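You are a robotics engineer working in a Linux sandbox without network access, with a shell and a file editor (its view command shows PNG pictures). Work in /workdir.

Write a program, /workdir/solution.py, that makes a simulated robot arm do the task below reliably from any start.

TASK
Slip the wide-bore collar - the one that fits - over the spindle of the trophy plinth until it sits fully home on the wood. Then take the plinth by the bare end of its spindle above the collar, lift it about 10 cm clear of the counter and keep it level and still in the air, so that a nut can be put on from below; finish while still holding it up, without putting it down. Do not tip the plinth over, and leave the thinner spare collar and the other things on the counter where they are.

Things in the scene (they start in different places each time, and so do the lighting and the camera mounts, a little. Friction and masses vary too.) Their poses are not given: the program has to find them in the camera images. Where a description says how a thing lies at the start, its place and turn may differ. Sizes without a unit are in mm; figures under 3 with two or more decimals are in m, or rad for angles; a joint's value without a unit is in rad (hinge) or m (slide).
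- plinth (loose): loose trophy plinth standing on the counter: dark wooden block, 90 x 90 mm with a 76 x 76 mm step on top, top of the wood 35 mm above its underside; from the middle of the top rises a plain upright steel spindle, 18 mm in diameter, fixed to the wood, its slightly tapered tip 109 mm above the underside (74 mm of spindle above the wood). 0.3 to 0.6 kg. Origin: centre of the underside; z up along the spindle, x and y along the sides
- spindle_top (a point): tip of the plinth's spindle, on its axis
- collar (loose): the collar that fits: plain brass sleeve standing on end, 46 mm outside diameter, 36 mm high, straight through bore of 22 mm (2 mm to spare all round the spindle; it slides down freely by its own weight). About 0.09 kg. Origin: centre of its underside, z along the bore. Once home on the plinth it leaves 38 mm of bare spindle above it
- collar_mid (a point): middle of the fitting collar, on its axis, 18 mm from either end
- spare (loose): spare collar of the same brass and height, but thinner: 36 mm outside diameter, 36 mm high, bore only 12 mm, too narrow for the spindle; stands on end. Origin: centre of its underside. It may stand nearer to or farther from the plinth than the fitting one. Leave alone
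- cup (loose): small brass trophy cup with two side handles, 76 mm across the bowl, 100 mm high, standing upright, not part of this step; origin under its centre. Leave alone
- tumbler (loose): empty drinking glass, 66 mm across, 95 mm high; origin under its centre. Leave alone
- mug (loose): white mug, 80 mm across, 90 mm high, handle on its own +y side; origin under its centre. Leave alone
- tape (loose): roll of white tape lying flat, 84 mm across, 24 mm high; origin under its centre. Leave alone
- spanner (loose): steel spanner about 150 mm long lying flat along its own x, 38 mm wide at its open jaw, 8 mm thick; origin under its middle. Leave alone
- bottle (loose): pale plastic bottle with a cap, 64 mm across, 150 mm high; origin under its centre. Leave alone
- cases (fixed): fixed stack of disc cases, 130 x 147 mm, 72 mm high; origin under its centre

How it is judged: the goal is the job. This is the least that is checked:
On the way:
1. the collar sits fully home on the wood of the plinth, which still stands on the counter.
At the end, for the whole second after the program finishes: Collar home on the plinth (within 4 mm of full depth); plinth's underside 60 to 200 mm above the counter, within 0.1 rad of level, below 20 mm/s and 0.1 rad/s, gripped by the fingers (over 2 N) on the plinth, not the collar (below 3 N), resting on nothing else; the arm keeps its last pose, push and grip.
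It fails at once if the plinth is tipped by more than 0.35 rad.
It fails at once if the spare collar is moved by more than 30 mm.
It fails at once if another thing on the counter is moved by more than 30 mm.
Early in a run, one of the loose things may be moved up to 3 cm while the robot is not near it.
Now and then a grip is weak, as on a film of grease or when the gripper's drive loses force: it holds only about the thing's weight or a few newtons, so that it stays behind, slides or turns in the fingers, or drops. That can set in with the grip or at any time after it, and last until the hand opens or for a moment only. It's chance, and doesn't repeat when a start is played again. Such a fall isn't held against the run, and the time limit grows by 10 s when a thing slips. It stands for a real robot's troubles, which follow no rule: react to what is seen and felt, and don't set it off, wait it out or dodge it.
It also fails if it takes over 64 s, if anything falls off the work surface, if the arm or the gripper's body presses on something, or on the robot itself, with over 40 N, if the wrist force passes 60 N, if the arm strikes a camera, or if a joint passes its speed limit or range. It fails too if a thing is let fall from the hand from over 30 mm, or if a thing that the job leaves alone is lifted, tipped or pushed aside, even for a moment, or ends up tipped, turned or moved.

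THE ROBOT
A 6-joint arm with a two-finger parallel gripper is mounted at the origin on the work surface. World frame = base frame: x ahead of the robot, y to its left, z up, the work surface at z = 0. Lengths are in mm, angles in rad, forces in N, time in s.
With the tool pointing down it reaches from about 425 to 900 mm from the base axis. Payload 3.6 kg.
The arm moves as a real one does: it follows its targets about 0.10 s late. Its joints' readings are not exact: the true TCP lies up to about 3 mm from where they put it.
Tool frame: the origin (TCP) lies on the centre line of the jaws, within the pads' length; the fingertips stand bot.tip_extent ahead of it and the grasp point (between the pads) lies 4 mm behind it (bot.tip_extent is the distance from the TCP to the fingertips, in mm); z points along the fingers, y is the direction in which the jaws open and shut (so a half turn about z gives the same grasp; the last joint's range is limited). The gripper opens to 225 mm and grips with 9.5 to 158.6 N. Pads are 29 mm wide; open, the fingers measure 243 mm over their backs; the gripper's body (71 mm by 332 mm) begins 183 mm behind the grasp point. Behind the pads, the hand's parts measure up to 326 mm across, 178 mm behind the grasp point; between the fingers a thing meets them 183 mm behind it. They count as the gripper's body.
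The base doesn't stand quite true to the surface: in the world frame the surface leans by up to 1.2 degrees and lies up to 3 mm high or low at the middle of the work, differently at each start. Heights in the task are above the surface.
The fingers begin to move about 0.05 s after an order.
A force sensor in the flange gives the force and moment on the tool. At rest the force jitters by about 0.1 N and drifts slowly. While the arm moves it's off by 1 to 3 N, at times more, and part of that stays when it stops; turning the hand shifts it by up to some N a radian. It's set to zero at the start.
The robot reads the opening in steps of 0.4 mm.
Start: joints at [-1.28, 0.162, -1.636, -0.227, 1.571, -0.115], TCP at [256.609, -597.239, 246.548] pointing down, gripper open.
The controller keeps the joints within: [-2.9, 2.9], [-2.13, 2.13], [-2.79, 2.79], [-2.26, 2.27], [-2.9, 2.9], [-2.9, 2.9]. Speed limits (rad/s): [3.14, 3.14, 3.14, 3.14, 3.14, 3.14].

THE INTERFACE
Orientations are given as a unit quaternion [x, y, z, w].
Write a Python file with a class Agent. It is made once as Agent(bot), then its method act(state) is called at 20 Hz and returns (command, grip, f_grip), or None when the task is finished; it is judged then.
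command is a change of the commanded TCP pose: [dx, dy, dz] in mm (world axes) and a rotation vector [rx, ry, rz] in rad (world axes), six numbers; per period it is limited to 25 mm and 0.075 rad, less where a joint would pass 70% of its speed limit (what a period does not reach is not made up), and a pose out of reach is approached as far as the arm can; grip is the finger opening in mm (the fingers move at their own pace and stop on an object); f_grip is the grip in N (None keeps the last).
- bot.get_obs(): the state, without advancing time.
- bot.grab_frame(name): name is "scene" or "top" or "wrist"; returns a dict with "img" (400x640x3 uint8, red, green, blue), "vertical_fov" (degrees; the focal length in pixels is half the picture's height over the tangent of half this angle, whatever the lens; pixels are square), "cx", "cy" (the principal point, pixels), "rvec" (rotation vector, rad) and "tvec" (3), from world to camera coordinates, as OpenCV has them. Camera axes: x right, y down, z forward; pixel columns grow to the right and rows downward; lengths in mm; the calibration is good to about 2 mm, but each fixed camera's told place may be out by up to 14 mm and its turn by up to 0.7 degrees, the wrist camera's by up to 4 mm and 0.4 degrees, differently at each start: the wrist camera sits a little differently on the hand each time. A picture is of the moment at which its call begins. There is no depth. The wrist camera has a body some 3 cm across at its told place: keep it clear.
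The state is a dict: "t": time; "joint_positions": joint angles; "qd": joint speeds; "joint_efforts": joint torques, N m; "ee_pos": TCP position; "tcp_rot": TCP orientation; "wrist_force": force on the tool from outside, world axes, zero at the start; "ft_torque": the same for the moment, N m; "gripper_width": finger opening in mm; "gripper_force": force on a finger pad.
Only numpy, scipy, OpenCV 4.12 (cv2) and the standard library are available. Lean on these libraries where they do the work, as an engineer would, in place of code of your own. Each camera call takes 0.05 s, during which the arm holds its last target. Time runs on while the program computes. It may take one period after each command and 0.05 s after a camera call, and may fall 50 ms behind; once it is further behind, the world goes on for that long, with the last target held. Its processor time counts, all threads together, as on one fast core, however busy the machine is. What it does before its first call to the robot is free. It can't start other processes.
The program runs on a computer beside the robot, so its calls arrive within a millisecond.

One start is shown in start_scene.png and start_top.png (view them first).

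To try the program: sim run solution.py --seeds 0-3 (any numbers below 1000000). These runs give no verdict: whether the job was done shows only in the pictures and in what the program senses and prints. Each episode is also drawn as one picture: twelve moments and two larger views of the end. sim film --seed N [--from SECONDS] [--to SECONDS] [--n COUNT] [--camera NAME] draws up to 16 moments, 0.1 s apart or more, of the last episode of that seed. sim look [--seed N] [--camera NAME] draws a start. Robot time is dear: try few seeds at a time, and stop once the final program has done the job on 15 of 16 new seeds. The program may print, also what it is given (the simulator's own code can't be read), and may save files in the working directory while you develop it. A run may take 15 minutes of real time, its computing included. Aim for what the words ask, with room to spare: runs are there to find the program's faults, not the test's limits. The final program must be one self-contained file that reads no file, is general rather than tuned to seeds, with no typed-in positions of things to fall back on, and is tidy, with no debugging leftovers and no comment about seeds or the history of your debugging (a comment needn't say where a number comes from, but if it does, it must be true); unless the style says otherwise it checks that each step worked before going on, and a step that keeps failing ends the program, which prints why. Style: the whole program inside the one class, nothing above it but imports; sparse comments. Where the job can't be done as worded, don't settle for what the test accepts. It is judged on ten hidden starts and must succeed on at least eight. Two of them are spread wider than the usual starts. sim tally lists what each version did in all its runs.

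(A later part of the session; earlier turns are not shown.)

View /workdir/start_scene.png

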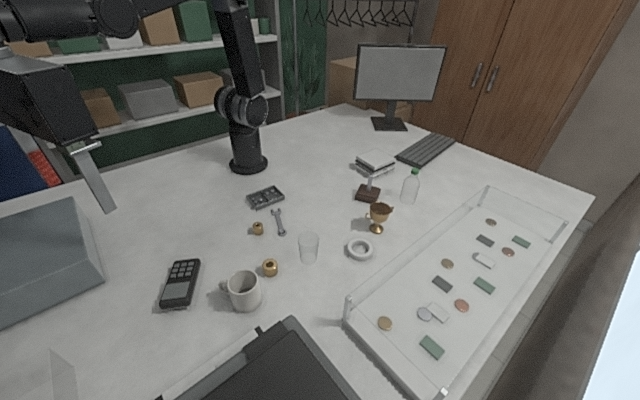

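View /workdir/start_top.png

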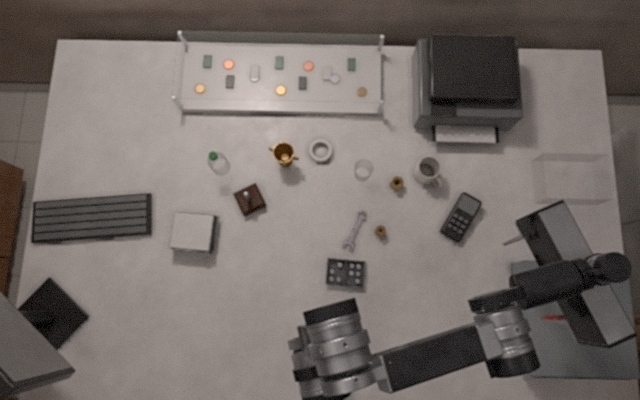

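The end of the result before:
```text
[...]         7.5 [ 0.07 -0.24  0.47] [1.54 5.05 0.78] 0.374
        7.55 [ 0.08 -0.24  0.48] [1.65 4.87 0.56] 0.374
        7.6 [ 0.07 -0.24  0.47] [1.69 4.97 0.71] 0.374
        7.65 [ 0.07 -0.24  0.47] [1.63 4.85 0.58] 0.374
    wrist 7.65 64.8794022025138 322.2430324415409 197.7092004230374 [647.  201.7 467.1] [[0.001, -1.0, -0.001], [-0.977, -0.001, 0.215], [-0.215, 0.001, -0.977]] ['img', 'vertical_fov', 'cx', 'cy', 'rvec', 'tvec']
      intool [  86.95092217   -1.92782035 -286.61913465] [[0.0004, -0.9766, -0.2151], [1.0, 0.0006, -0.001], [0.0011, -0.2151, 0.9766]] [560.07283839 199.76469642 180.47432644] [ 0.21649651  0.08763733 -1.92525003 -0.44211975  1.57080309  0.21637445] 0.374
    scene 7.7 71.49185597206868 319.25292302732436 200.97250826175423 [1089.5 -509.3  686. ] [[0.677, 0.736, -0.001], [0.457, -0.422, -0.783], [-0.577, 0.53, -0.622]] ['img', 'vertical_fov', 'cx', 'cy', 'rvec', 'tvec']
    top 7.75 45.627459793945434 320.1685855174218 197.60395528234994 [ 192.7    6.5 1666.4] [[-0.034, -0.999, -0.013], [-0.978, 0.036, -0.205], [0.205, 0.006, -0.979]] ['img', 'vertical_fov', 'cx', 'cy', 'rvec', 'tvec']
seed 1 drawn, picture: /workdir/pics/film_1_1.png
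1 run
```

```bash
cd /workdir; python3 -c "
import cv2,numpy as np,pickle
L=pickle.load(open('d/probe.pk','rb'))
I=[f['img'][...,::-1] for n,s,f in L][2:]+[L[0][2]['img'][...,::-1]]*2
cv2.imwrite('m.png',np.vstack([np.hstack(I[k:k+2]) for k in (0,2,4,6)]))"
```

View /workdir/m.png

View /workdir/pics/film_1_1.png

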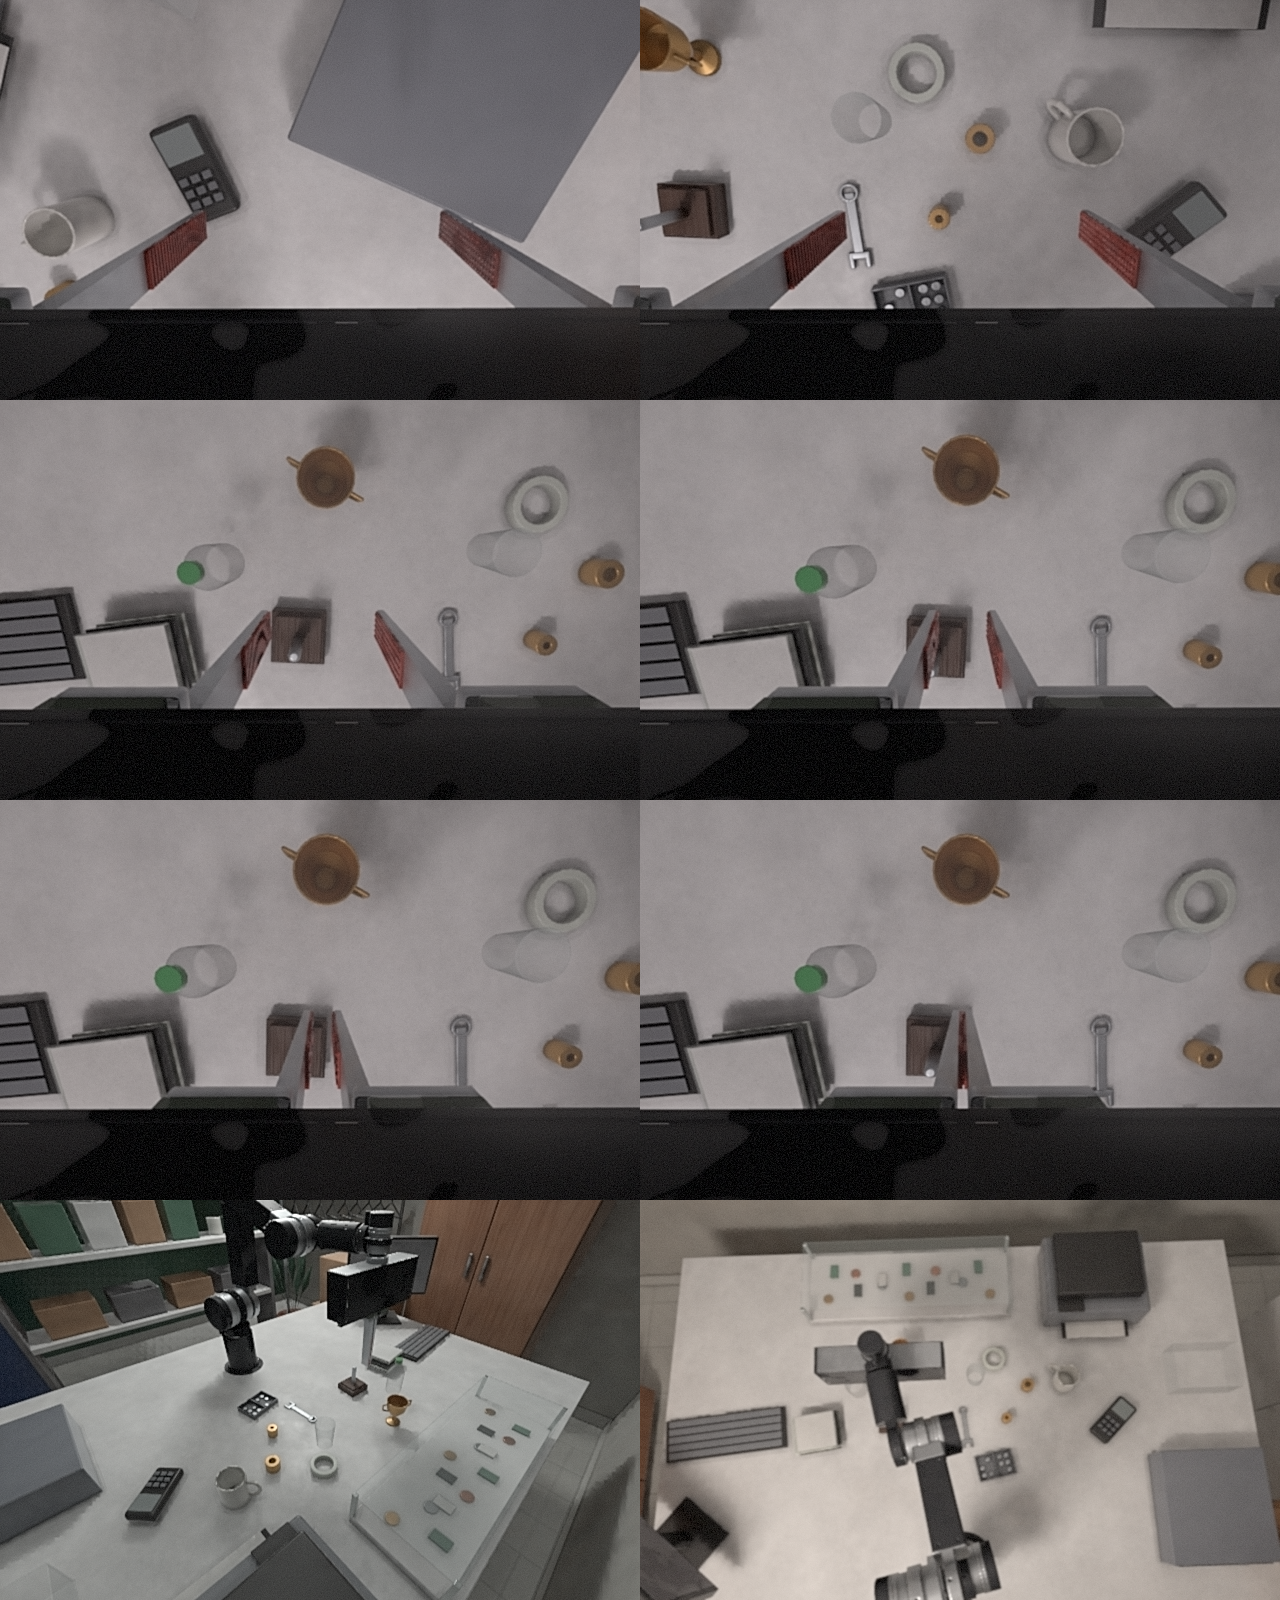

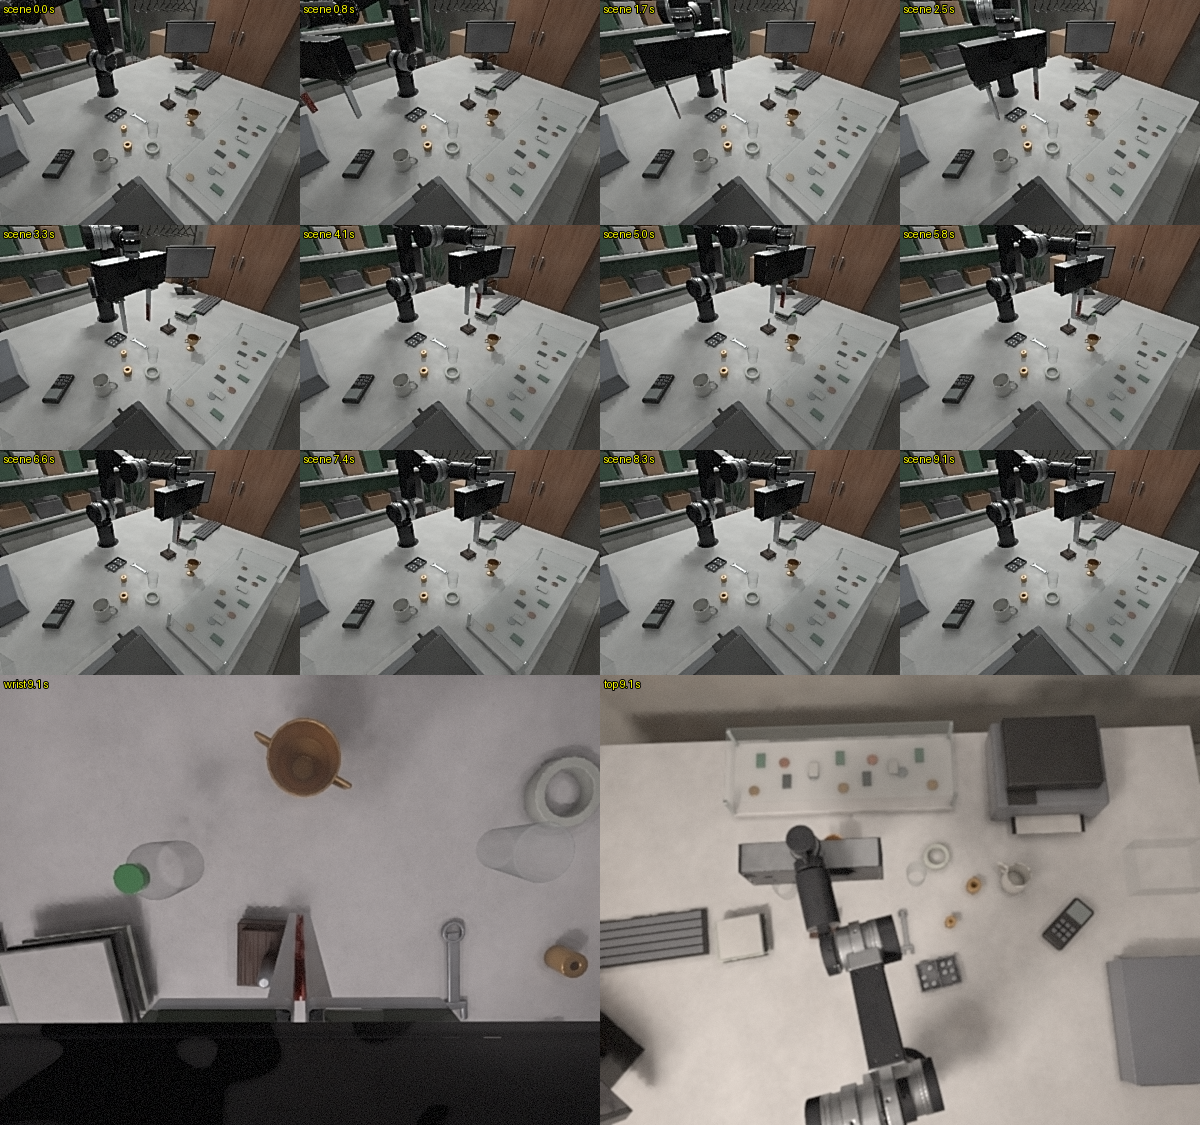

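```bash
cd /workdir; python3 -c "
import cv2,numpy as np,pickle
L=pickle.load(open('d/probe.pk','rb'))
z=lambda i,x,y:cv2.resize(L[i][2]['img'][y-50:y+50,x-60:x+60,::-1],None,fx=4,fy=4,interpolation=cv2.INTER_CUBIC)
cv2.imwrite('m.png',np.vstack([np.hstack([z(3,330,140),z(4,300,235),z(4,575,200)]),np.hstack([z(3,180,250),z(0,370,190),z(0,255,190)])]))
g=L[3][2]['img'].astype(float).mean(2)
for x in (5,40,220,260,320,380,420,630):
  c=g[300:316,x-3:x+4].mean(1); d=-np.diff(c); k=d.argmax(); print(x,300+k+.5*(d[k-1]-d[k+1])/(d[k-1]-2*d[k]+d[k+1]))
print(L[3][2]['img'][138,320:360].T)
print(L[4][2]['img'][255,265:335].T)
"; for s in 10 11 12 13 14 15 16 17 18 19 20 21; do sim look --seed $s --camera top; done
```

View /workdir/m.png

```text
5 308.33977900552486
40 308.3466165413534
220 308.1858846918489
260 307.6038186157518
320 307.3894792773645
380 307.59766637856524
420 307.37613636363636
630 306.36518518518517
[[148 145 144 145 143 122 123 136 139 140 136 131 110  77  80  70  74  82
   69  70  72  67  70  69  61  70  78 102 128 140 137 140 140 126 118 120
  131 129 131 134]
 [140 137 136 135 130 105 101 111 112 112 110 107  90  62  69  62  67  76
   63  65  66  62  64  63  53  59  63  82 104 113 109 112 113 104 100 106
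  122 122 125 128]
 [139 136 133 130 122  92  83  87  86  86  84  85  73  51  62  58  65  75
   62  63  65  60  62  60  48  52  51  65  83  88  82  85  89  84  86  98
  117 120 124 128]]
[[166 162 159 160 155 147  95  76  74  78  79  87  72  77  83  87  87  90
   76  73  72  76  91 102 108 144 178 190 183 179 174 157 122 101 104 107
   79  70  81  78  84  83  78  73  82  79  88  85  83  80  88  78  83  91
   77  66  72  71  55  81 112 129 145 151 153 148 150 154 156 156]
 [157 154 152 153 148 139  86  66  64  66  67  74  59  64  69  73  73  77
   63  60  59  65  82  95 103 140 175 187 181 176 171 154 119  97  99 100
   69  59  69  66  72  70  65  60  69  66  75  71  69  67  75  64  70  78
   65  55  62  63  48  75 106 123 140 145 147 141 144 147 149 149]
 [158 155 153 154 148 138  85  65  61  63  63  71  56  60  66  70  70  73
   59  56  56  63  81  95 104 142 178 190 184 180 175 157 122  99 100 100
   68  57  66  63  69  67  62  57  66  63  72  68  67  64  72  61  66  75
   62  52  60  61  46  74 106 123 140 146 148 142 145 148 150 150]]
picture: /workdir/pics/look_9.png
picture: /workdir/pics/look_10.png
picture: /workdir/pics/look_11.png
picture: /workdir/pics/look_12.png
picture: /workdir/pics/look_13.png
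picture: /workdir/pics/look_14.png
picture: /workdir/pics/look_15.png
picture: /workdir/pics/look_16.png
picture: /workdir/pics/look_17.png
picture: /workdir/pics/look_18.png
picture: /workdir/pics/look_19.png
picture: /workdir/pics/look_20.png
```

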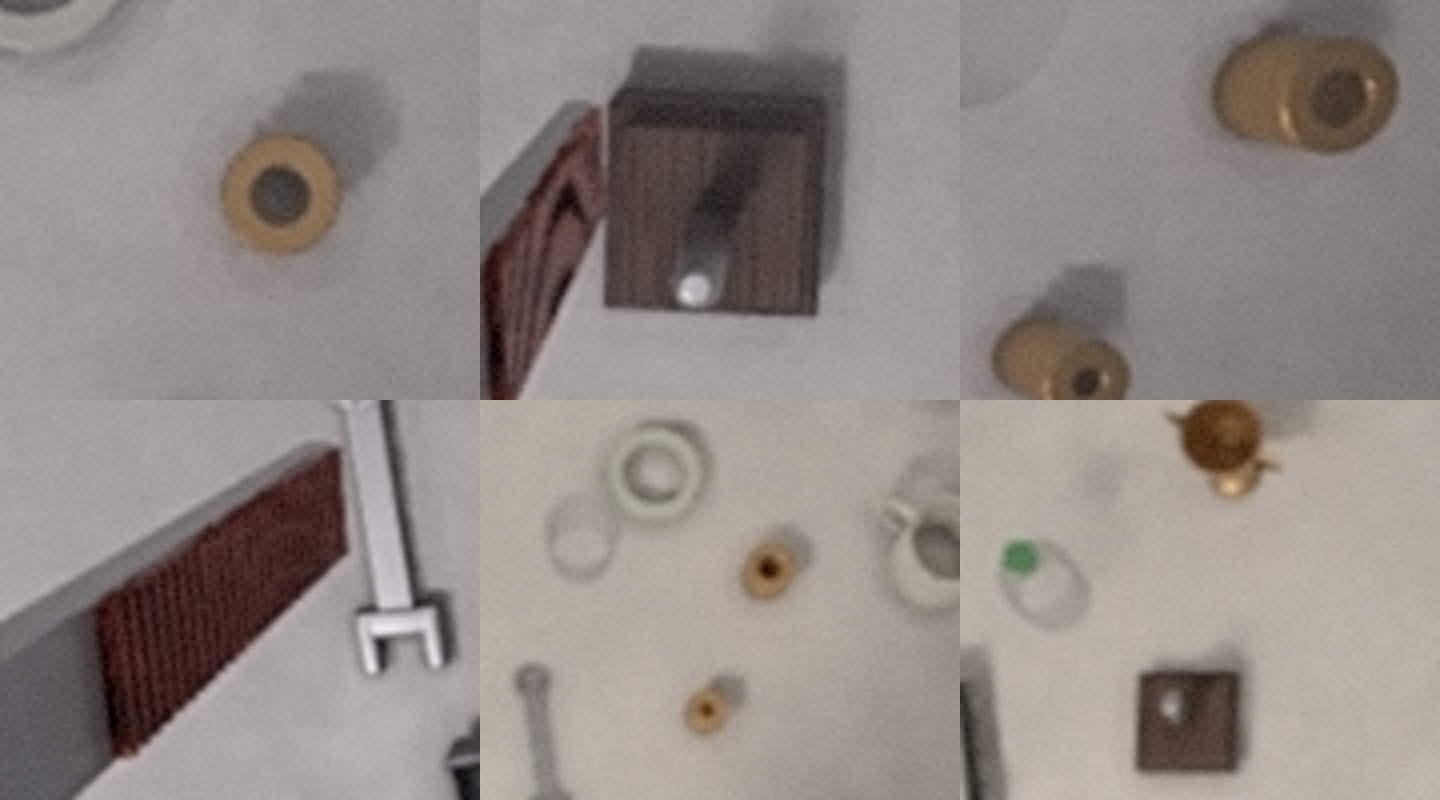

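```bash
cd /workdir; cat > t1.py <<'E'
import cv2,numpy as np
from scipy import ndimage as nd
out=[]
for i in [1,2,3,4,5,6]+list(range(9,21)):
    im=cv2.imread(f'pics/look_{i}.png')[...,::-1]
    f=cv2.GaussianBlur(im.astype(np.float32),(0,0),.8)
    f/=np.median(f[130:280,150:480].reshape(-1,3),0)
    r,g,b=f.transpose(2,0,1); s=r+g+b+.15
    brass=((r-b)/s>.07)&((g-b)/s>.025)
    wood=((r-g)/s>.025)&(s<2.0)&~brass
    o=im.copy(); o[brass]=(255,255,0); o[wood]=(255,0,0)
    out.append(o[100:310,130:520,::-1])
    for nm,m in(('b',brass),('w',wood)):
        m=nd.binary_fill_holes(m);l,n=nd.label(m[115:300,130:520]); A=np.bincount(l.ravel())[1:]
        print(i,nm,sorted(A[A>20].tolist()),end='  ')
    print()
cv2.imwrite('m.png',np.vstack([np.hstack(out[k:k+3]) for k in range(0,18,3)]))
E
python3 t1.py
```

View /workdir/m.png

```text
1 b [83, 138, 278, 418]  1 w [125, 192]  
2 b [93, 147, 447, 522]  2 w [641]  
3 b [64, 82, 159, 389]  3 w [610]  
4 b [81, 145, 383, 423]  4 w [34, 599]  
5 b [94, 147, 449, 536]  5 w [80]  
6 b [71, 115, 380]  6 w [566]  
9 b [77, 139, 433]  9 w [573]  
10 b [82, 131, 381, 400]  10 w [22, 23, 25, 124]  
11 b [27, 94, 129, 151, 443]  11 w [643]  
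12 b [70, 140, 394]  12 w [582]  
13 b [104, 167, 416, 421]  13 w [617]  
14 b [86, 142, 380]  14 w [569]  
15 b [92, 159, 454, 560]  15 w [26, 33, 56]  
16 b [81, 135, 413]  16 w [589]  
17 b [32, 86, 139, 239, 437]  17 w [617]  
18 b [100, 151, 383]  18 w [579]  
19 b [50, 129, 420]  19 w [588]  
20 b [81, 124, 396]  20 w [612]
```

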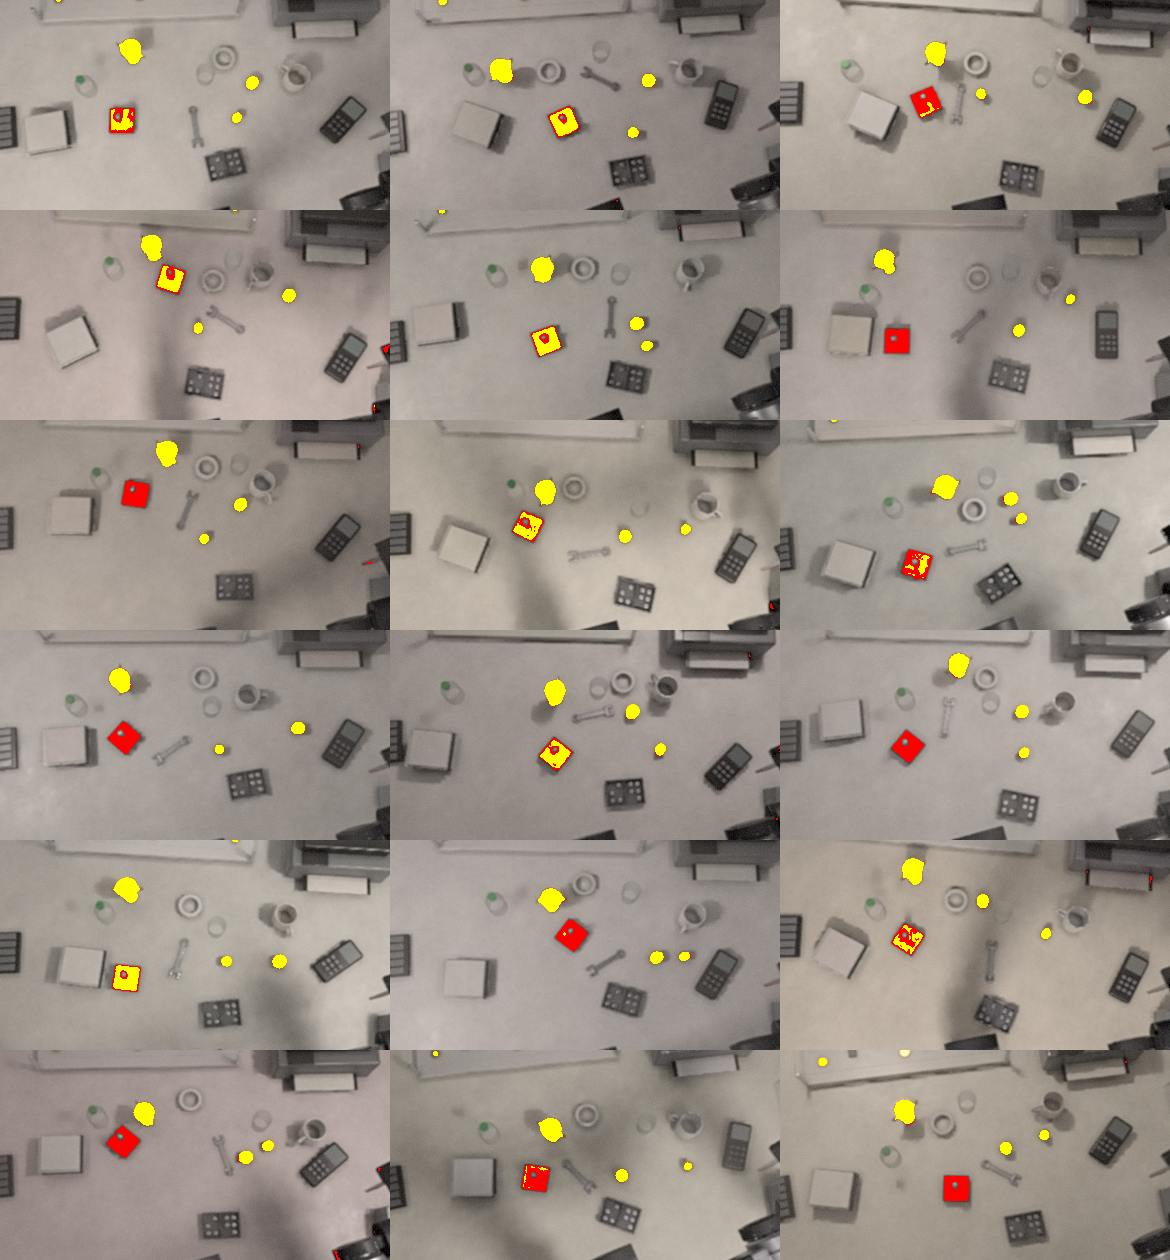

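```bash
cd /workdir; cat > t2.py <<'E'
import cv2,numpy as np,pickle
L=pickle.load(open('d/probe.pk','rb'))
def ray(f,uv):
    Rc=cv2.Rodrigues(np.array(f['rvec'],float))[0];C=-Rc.T@np.ravel(f['tvec']);F=200/np.tan(np.radians(f['vertical_fov']/2))
    d=Rc.T@[(uv[0]-f['cx'])/F,(uv[1]-f['cy'])/F,1];return C,d/np.linalg.norm(d)
def tri(rs):
    A=sum(np.eye(3)-np.outer(d,d) for C,d in rs);b=sum((np.eye(3)-np.outer(d,d))@C for C,d in rs);p=np.linalg.solve(A,b)
    return p.round(1),[round(np.linalg.norm(np.cross(p-C,d)),1) for C,d in rs]
T,S=L[0][2],L[1][2]
print(tri([ray(T,(415,93)),ray(S,(297,316))]))
print(tri([ray(T,(415,99)),ray(S,(297,316))]))
print('collar',tri([ray(L[3][2],(340,138.5)),ray(L[4][2],(601,174.5))]),tri([ray(T,(382,182)),ray(S,(280,259))]))
print('tip',tri([ray(L[4][2],(293.5,257.5)),ray(L[7][2],(289.5,273))]))
for uv in [(170,124),(370,118),(403,125),(488,137),(355,263),(470,220)]:
    C,d=ray(T,uv);print(uv,(C-d*C[2]/d[2]).round())
E
python3 t2.py
```

```text
(array([ 850.4, -330.6,  158.5]), [np.float64(15.3), np.float64(15.3)])
(array([ 839.3, -328.9,  139.6]), [np.float64(10.5), np.float64(10.5)])
collar (array([ 585.7, -223.3,   40.8]), [np.float64(6.6), np.float64(6.6)]) (array([ 588.3, -211. ,    1.5]), [np.float64(4.1), np.float64(4.1)])
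tip (array([468. , 243.3,  98.3]), [np.float64(0.2), np.float64(0.2)])
(170, 124) [841. 565.   0.]
(370, 118) [ 836. -178.    0.]
(403, 125) [ 804. -298.    0.]
(488, 137) [ 746. -605.    0.]
(355, 263) [305. -96.   0.]
(470, 220) [ 441. -509.    0.]
```

```bash
cd /workdir; cat >> t2.py <<'E'
print('spare',tri([ray(L[3][2],(298.5,217)),ray(L[4][2],(547,245))]))
print('spanner ring',tri([ray(L[3][2],(209,192)),ray(L[4][2],(449,217))]))
print('tape',tri([ray(L[3][2],(276,71)),ray(L[4][2],(540,103))]))
a,b=L[3][2],L[4][2]
sift=cv2.SIFT_create(contrastThreshold=.01)
for i,j in[(4,7)]:
    a,b=L[i][2],L[j][2]
    k1,d1=sift.detectAndCompute(a['img'][:280],None);k2,d2=sift.detectAndCompute(b['img'][:280],None)
    for m,n in cv2.BFMatcher().knnMatch(d1,d2,k=2):
        if m.distance<.6*n.distance: print(np.round(k1[m.queryIdx].pt),tri([ray(a,k1[m.queryIdx].pt),ray(b,k2[m.trainIdx].pt)]))
E
python3 t2.py | tail -n +11
```

```text
spare (array([ 467.1, -159.9,   37.7]), [np.float64(2.8), np.float64(2.8)])
spanner ring (array([503.3, -10.6,   7.8]), [np.float64(0.9), np.float64(0.9)])
tape (array([ 687.8, -128.7,   19.5]), [np.float64(2.4), np.float64(2.4)])
[ 47. 194.] (array([549.6, 624. ,  46.5]), [np.float64(0.4), np.float64(0.4)])
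[ 49. 207.] (array([523.8, 643.3,  24.1]), [np.float64(0.0), np.float64(0.0)])
[ 49. 207.] (array([523.8, 643.3,  24.1]), [np.float64(0.0), np.float64(0.0)])
[ 58. 208.] (array([565.7, 450. , 220.3]), [np.float64(10.1), np.float64(10.1)])
[ 58. 240.] (array([465.6, 642.7,  19.8]), [np.float64(0.2), np.float64(0.2)])
[ 64. 202.] (array([527.3, 632.4,   8.5]), [np.float64(0.2), np.float64(0.2)])
[ 66. 242.] (array([537.7, 476.4, 190.4]), [np.float64(12.1), np.float64(12.1)])
[ 71. 189.] (array([551.9, 612.7,  12.6]), [np.float64(0.7), np.float64(0.7)])
[ 81. 241.] (array([480.9, 569.8,  64. ]), [np.float64(0.4), np.float64(0.4)])
[ 91. 212.] (array([511.4, 582. ,  17.5]), [np.float64(1.0), np.float64(1.0)])
[159. 176.] (array([585.5, 417.8, 106.8]), [np.float64(0.3), np.float64(0.3)])
[160. 231.] (array([496.3, 447.4,  63.8]), [np.float64(0.1), np.float64(0.1)])
[160. 231.] (array([496.3, 447.4,  63.8]), [np.float64(0.1), np.float64(0.1)])
[182. 160.] (array([606.1, 388. ,  99.9]), [np.float64(0.3), np.float64(0.3)])
[184. 236.] (array([493.7, 414.7,  57.9]), [np.float64(6.8), np.float64(6.8)])
[186. 157.] (array([609.2, 389.7,  82.9]), [np.float64(0.2), np.float64(0.2)])
[192. 170.] (array([596.7, 364.9, 126.5]), [np.float64(0.1), np.float64(0.1)])
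[203. 146.] (array([649.7, 198.5, 503.3]), [np.float64(8.6), np.float64(8.6)])
[211.  61.] (array([757.3, 386.3, -38.8]), [np.float64(0.9), np.float64(0.9)])
[214. 149.] (array([615.9, 366.6,  35.4]), [np.float64(0.9), np.float64(0.9)])
[225. 179.] (array([640.1, 218.6, 441.5]), [np.float64(8.2), np.float64(8.2)])
[236. 172.] (array([582.7, 334.2,  39.2]), [np.float64(0.4), np.float64(0.4)])
[241. 116.] (array([668.3, 342.3, -39.5]), [np.float64(0.2), np.float64(0.2)])
[249.  89.] (array([698.1, 297. ,  88.5]), [np.float64(0.7), np.float64(0.7)])
[286.  56.] (array([739.6, 250.5,  75.8]), [np.float64(0.3), np.float64(0.3)])
[288.  58.] (array([732.2, 244.1, 101.8]), [np.float64(0.1), np.float64(0.1)])
[292. 219.] (array([505.2, 251.3,  30.7]), [np.float64(0.4), np.float64(0.4)])
[294.  71.] (array([716. , 236.3, 107.3]), [np.float64(0.3), np.float64(0.3)])
[296. 205.] (array([530. , 244.5,  36.3]), [np.float64(0.9), np.float64(0.9)])
[299.  58.] (array([735.1, 231.6,  88.1]), [np.float64(0.0), np.float64(0.0)])
[299.  65.] (array([724.3, 231. ,  97.4]), [np.float64(0.0), np.float64(0.0)])
[300.  96.] (array([660.7, 210.5, 380.2]), [np.float64(0.6), np.float64(0.6)])
[325.  86.] (array([708.5, 198.5,  34. ]), [np.float64(0.1), np.float64(0.1)])
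[325.  78.] (array([713.1, 198.7,  70. ]), [np.float64(0.4), np.float64(0.4)])
[325.  78.] (array([713.1, 198.7,  70. ]), [np.float64(0.4), np.float64(0.4)])
[330.  66.] (array([733.7, 191.2,  41.4]), [np.float64(0.0), np.float64(0.0)])
[345.  60.] (array([728. , 174.2, 107.8]), [np.float64(0.5), np.float64(0.5)])
[351.  87.] (array([703.8, 162.7,  56.3]), [np.float64(0.2), np.float64(0.2)])
[351.  97.] (array([687. , 164.9,  92.1]), [np.float64(0.4), np.float64(0.4)])
[355.  89.] (array([695. , 161.5, 108.1]), [np.float64(0.2), np.float64(0.2)])
[359. 164.] (array([ 578.8,  129. , -106.5]), [np.float64(0.4), np.float64(0.4)])
[362.  98.] (array([683.4, 152.4, 109.4]), [np.float64(0.6), np.float64(0.6)])
[378. 215.] (array([640.7, 198. , 495.3]), [np.float64(0.4), np.float64(0.4)])
[446. 209.] (array([512.4,  -8.6,  -5. ]), [np.float64(0.6), np.float64(0.6)])
[451. 221.] (array([499.3, -10.5,  16.3]), [np.float64(0.7), np.float64(0.7)])
[451. 221.] (array([499.3, -10.5,  16.3]), [np.float64(0.7), np.float64(0.7)])
[453. 228.] (array([478.2, -26.1,  -9.9]), [np.float64(0.3), np.float64(0.3)])
[454. 220.] (array([496.4, -19.2,   7.6]), [np.float64(0.1), np.float64(0.1)])
[487. 131.] (array([642.7, -68.4, -13. ]), [np.float64(0.0), np.float64(0.0)])
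[498. 126.] (array([650.8, -62.6,  31.2]), [np.float64(0.1), np.float64(0.1)])
[498. 126.] (array([650.8, -62.6,  31.2]), [np.float64(0.1), np.float64(0.1)])
[520. 121.] (array([ 659.1, -107.2,    9. ]), [np.float64(0.8), np.float64(0.8)])
[526. 118.] (array([662.7, -95.8,  41.6]), [np.float64(0.4), np.float64(0.4)])
[526. 114.] (array([ 672.2, -127.9,  -11. ]), [np.float64(1.4), np.float64(1.4)])
[532. 220.] (array([ 497. , -151.1,    6.8]), [np.float64(0.4), np.float64(0.4)])
[536. 239.] (array([ 475.9, -139.2,   41. ]), [np.float64(0.8), np.float64(0.8)])
[538. 105.] (array([ 683.3, -135.2,    3.9]), [np.float64(0.2), np.float64(0.2)])
[541. 253.] (array([ 440.4, -171.3,   12.5]), [np.float64(0.0), np.float64(0.0)])
[546. 246.] (array([ 461.8, -161.8,   34.2]), [np.float64(0.0), np.float64(0.0)])
[549. 253.] (array([ 449.2, -166. ,   36.7]), [np.float64(0.2), np.float64(0.2)])
[561.  78.] (array([ 710.3, -113. ,   76.4]), [np.float64(2.9), np.float64(2.9)])
[587. 157.] (array([648.9, 200.7, 491.7]), [np.float64(16.1), np.float64(16.1)])
[594. 184.] (array([647.1, 196.4, 486.6]), [np.float64(16.7), np.float64(16.7)])
[596. 179.] (array([ 571. , -220.4,   36.3]), [np.float64(0.0), np.float64(0.0)])
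```

```bash
cd /workdir; cat > probe2.py <<'E'
import numpy as np, cv2, pickle, time
from scipy import ndimage as nd
from scipy.spatial.transform import Rotation as R
class Agent:
    def __init__(s,bot):
        s.bot=bot; s.g=s.run(); s.log=[]; s.w=80; s.f=40; s.tr=[]
    def act(s,st):
        s.st=st; s.tr.append(st)
        c=next(s.g,None)
        if c is None:
            pickle.dump((s.log,s.tr),open('d/p2_%d.pk'%(s.log[0][2]['cx']*1000),'wb')); return None
        return c,s.w,s.f
    def snap(s,n,tag):
        st=s.bot.get_obs(); f=s.bot.grab_frame(n); s.log.append((tag,st,f))
        f['R']=R.from_rotvec(np.ravel(f['rvec'])).as_matrix(); f['C']=-f['R'].T@np.ravel(f['tvec']); f['F']=200/np.tan(np.radians(f['vertical_fov']/2))
        return f
    def blobs(s,f,z,c,half,res):
        g=np.arange(-half,half+.1,res); X,Y=np.meshgrid(c[0]+g,c[1]+g)
        P=(np.dstack([X,Y,X*0+z])-f['C'])@f['R'].T
        im=cv2.GaussianBlur(f['img'].astype(np.float32),(0,0),.8); im/=np.median(im[100:280,150:480].reshape(-1,3),0)
        im=cv2.remap(im,(P[...,0]/P[...,2]*f['F']+f['cx']).astype('f4'),(P[...,1]/P[...,2]*f['F']+f['cy']).astype('f4'),1)
        r,g,b=im.transpose(2,0,1); t=r+g+b+.15
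        brass=((r-b)/t>.05)&(g-b>.7*(r-g)); wood=((r-g)/t>.02)&(t<2)&~brass
        out=[]
        for m in(brass,wood):
            l,n=nd.label(nd.binary_fill_holes(m)); out.append([(np.array([X[l==i].mean(),Y[l==i].mean()]),np.sqrt((l==i).sum())*res) for i in range(1,n+1) if (l==i).sum()*res*res>400])
        return out
    def go(s,p,yaw,v=350,w=8):
        Rt=R.from_rotvec([0,0,yaw])*R.from_rotvec([np.pi,0,0])
        d=np.array(p,float)-s.st['ee_pos']; r=(Rt*R.from_quat(s.st['tcp_rot']).inv()).as_rotvec()
        n=int(max(np.linalg.norm(d)/v*20*1.5,np.linalg.norm(r)/.035,np.sqrt(np.linalg.norm(d))*1.5,4)); u=np.linspace(0,1,n+1); u=np.diff(u*u*(3-2*u))
        for k in u: yield np.r_[d*k,r*k]
        for k in range(w): yield np.zeros(6)
    def run(s):
        B,W=s.blobs(s.snap('top','top'),30,(600,0),500,2.5); print(B,W)
        c=max([b for b in B if b[1]<55 and b[0][0]<820],key=lambda b:b[1])[0]; p=min(W,key=lambda b:abs(b[1]-90))[0]
        a=np.arctan2(c[1],c[0]); e=np.array([np.cos(a),np.sin(a)])
        yield from s.go([*(c-87*e),180],a)
        B,W=s.blobs(s.snap('wrist','c1'),36,c,60,1); print(B); c=max(B,key=lambda b:b[1])[0]
        yield from s.go([*c,180],a); s.snap('wrist','c2')
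        yield from s.go([*c,70],a); s.snap('wrist','c3')
        yield from s.go([*c,24],a,100); s.snap('wrist','c4')
        s.w=30
        for k in range(14):
            yield np.zeros(6); print(s.st['gripper_width'],s.st['gripper_force'],s.st['wrist_force'].round(1))
        s.snap('wrist','c5')
        yield from s.go([*c,180],a); s.snap('wrist','c6')
        a2=np.arctan2(p[1],p[0]); e=np.array([np.cos(a2),np.sin(a2)])
        yield from s.go([*(p-87*e),180],a2); s.snap('wrist','p1')
        yield from s.go([*(p-87*e),140],a2); s.snap('wrist','p2')
        yield from s.go([*(p-45*e),140],a2); s.snap('wrist','p3')
        yield from s.go([*p,180],a2); s.snap('wrist','p4')
        yield from s.go([*c,180],a); yield from s.go([*c,32],a)
        f0=s.st['wrist_force'].copy()
        for k in range(50):
            yield np.array([0,0,-.4,0,0,0]); F=s.st['wrist_force']-f0; print(s.st['ee_pos'].round(2),F.round(1))
            if F[2]>8: break
        for k in range(8):
            yield np.zeros(6); print(s.st['ee_pos'].round(2),(s.st['wrist_force']-f0).round(1))
E
sim run probe2.py --seeds 2-3; ls d
```

```text
seed 2: ran (17.7 s)
  peaks (forces smoothed over 0.04 s; joint_speed as a share of its limit): {'wrist_N': 46.33, 'joint_speed': 0.24}
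  printed:
    [(array([ 605.50131926, -255.9762533 ]), np.float64(48.66980583482946)), (array([ 422.7092511, -183.8215859]), np.float64(37.66629793329841)), (array([ 960.21959459, -128.37837838]), np.float64(30.413812651491096)), (array([962.98986486, 174.81418919]), np.float64(30.413812651491096)), (array([680.66251154, 267.79778393]), np.float64(82.27241335952166)), (array([965.73275862, 479.71264368]), np.float64(32.977264895682296))] [(array([476.41362253,  54.11719939]), np.float64(90.62284480195929)), (array([1064.40972222,   71.70138889]), np.float64(21.213203435596423))]
    [(array([ 587.389451  , -258.30220446]), np.float64(41.96427051671457))]
    80.036 0.0 [-0.2  1.   0.6]
    77.044 0.0 [-0.   1.6  0.7]
    71.80799999999999 0.0 [-0.2  1.6  0.7]
    65.44999999999999 0.0 [0.1 1.5 0.6]
    58.717999999999996 0.0 [-0.3  1.5  0.8]
    51.986 0.0 [0.1 1.5 0.8]
    45.62799999999999 32.5203815068744 [-0.7  0.2  1. ]
    45.254 39.99001636082028 [0.1 1.1 0.7]
    45.254 39.99000675678133 [0.  1.  0.6]
    45.254 39.990560359559026 [0.2 1.1 0.6]
    45.254 39.99061592073815 [-0.1  1.3  0.9]
    45.254 39.99059794710064 [-0.2  1.   0.8]
    45.254 39.99063464886078 [-0.1  1.1  0.9]
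    44.879999999999995 9.358683722894057 [-0.   0.9  0.8]
    [ 593.61 -262.25   38.64] [0.2 0.1 0.2]
    [ 593.66 -262.27   38.65] [-0.2  0.1  0.1]
    [ 593.95 -262.44   38.62] [0.4 0.4 3.8]
    [ 594.29 -262.64   38.59] [ 0.2 -0.2  6.6]
    [ 594.64 -262.84   38.58] [-0.5 -0.2  9.1]
    [ 594.97 -263.04   38.57] [-0.5 -0.  11.2]
    [ 595.16 -263.15   38.56] [-0.5  0.1 11.3]
    [ 595.22 -263.19   38.56] [-0.4  0.  11.2]
    [ 595.23 -263.19   38.57] [-0.9  0.4 11.6]
    [ 595.23 -263.19   38.56] [-0.8  0.3 11.5]
    [ 595.23 -263.2    38.57] [-0.8  0.2 11.7]
    [ 595.23 -263.2    38.57] [-0.6  0.3 11.6]
    [ 595.24 -263.19   38.57] [-0.7  0.3 11.4]
seed 3: ran (19.95 s)
  peaks (forces smoothed over 0.04 s; joint_speed as a share of its limit): {'wrist_N': 10.72, 'joint_speed': 0.23}
  printed:
    [(array([ 557.21177945, -399.44235589]), np.float64(49.937460888595446)), (array([ 946.32211538, -143.05288462]), np.float64(25.495097567963924)), (array([542.64084507, -30.34037559]), np.float64(36.48629879831606)), (array([679.06150583, 140.74496288]), np.float64(76.77076266392044)), (array([945.66929134, 158.93700787]), np.float64(28.17356917396161)), (array([945.98726115, 461.03503185]), np.float64(31.32491021535417))] [(array([496.84136546, 158.86144578]), np.float64(88.21139382188676))]
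    [(array([ 554.62289056, -384.26235589]), np.float64(42.42640687119285))]
    80.036 0.0 [-0.4  0.3  0.1]
    77.044 0.0 [-0.5  0.5 -0.2]
    71.80799999999999 0.0 [-0.3  0.3 -0.1]
    65.44999999999999 0.030151674909575377 [-0.8 -0.3  0.1]
    58.717999999999996 0.09920861728460295 [-0.5 -0.1  0.1]
    51.986 0.11905337647476699 [-0.5  0.2  0.1]
    45.254 0.09863018600071882 [-0.1  0.5  0.3]
    44.132 39.9918090816891 [-0.2  0.3  0.4]
    44.132 39.992518098911205 [-0.2  0.4  0.3]
    44.132 39.99236581266359 [-0.5  0.3  0.5]
    44.132 39.99281664411683 [-0.2  0.2  0.5]
    44.132 39.991996345438565 [-0.6  0.2  0.4]
    44.132 39.992336602440446 [-0.3  0.1  0.5]
    44.132 39.992431534151365 [-0.3  0.1  0.4]
    [ 554.73 -384.94   32.29] [-0.   0.1 -0. ]
    [ 554.71 -384.91   32.24] [ 0.2 -0.1 -0.3]
    [ 554.77 -384.98   32.08] [ 0.3 -0.2  0.3]
    [ 554.7  -384.91   31.58] [0.4 0.3 0. ]
    [ 554.6  -384.82   31.01] [ 0.2 -0.1 -0.4]
    [ 554.53 -384.76   30.49] [ 0.3 -0.2 -0.2]
    [ 554.49 -384.73   30.  ] [ 0.3 -0.1 -0. ]
    [ 554.48 -384.71   29.56] [-0.3 -0.  -0.4]
    [ 554.46 -384.71   29.13] [ 0.2 -0.1 -0.3]
    [ 554.46 -384.7    28.7 ] [-0.  -0.1 -0.3]
    [ 554.45 -384.7    28.28] [-0.  -0.3 -0.3]
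    [ 554.45 -384.69   27.87] [ 0.3  0.  -0.1]
    [ 554.45 -384.68   27.46] [ 0.5 -0.3 -0.2]
    [ 554.44 -384.69   27.06] [ 0.6  0.1 -0. ]
    [ 554.44 -384.68   26.66] [ 0.4 -0.3 -0. ]
    [ 554.45 -384.69   26.26] [0.2 0.  0.2]
    [ 554.45 -384.69   25.86] [0.1 0.5 0.2]
    [ 554.44 -384.69   25.46] [-0.  -0.3 -0.2]
    [ 554.45 -384.69   25.06] [ 0.1  0.1 -0.1]
    [ 554.45 -384.69   24.66] [ 0.4 -0.1 -0. ]
    [ 554.44 -384.68   24.26] [-0.1 -0.4 -0.2]
    [ 554.44 -384.68   23.86] [-0.3 -0.2 -0.1]
    [ 554.44 -384.69   23.46] [ 0.4 -0.7  0.2]
    [ 554.69 -384.9    23.37] [-0.1 -0.2  5.2]
    [ 554.99 -385.16   23.36] [-0.7  0.4  8.8]
    [ 555.26 -385.4    23.36] [-0.9  1.1 10.8]
    [ 555.43 -385.55   23.37] [-1.   0.9 11.4]
    [ 555.48 -385.59   23.36] [-1.2  0.6 11.1]
    [ 555.49 -385.6    23.37] [-1.   0.9 10.8]
    [ 555.49 -385.6    23.37] [-1.2  0.8 11. ]
    [ 555.49 -385.6    23.37] [-1.1  0.7 10.8]
    [ 555.49 -385.6    23.37] [-1.2  0.7 11. ]
    [ 555.49 -385.6    23.37] [-1.   0.6 11. ]
seed 2 drawn, picture: /workdir/pics/film_3_2.png
seed 3 drawn, picture: /workdir/pics/film_3_3.png
2 run
p2_320168.pk
probe.pk
```

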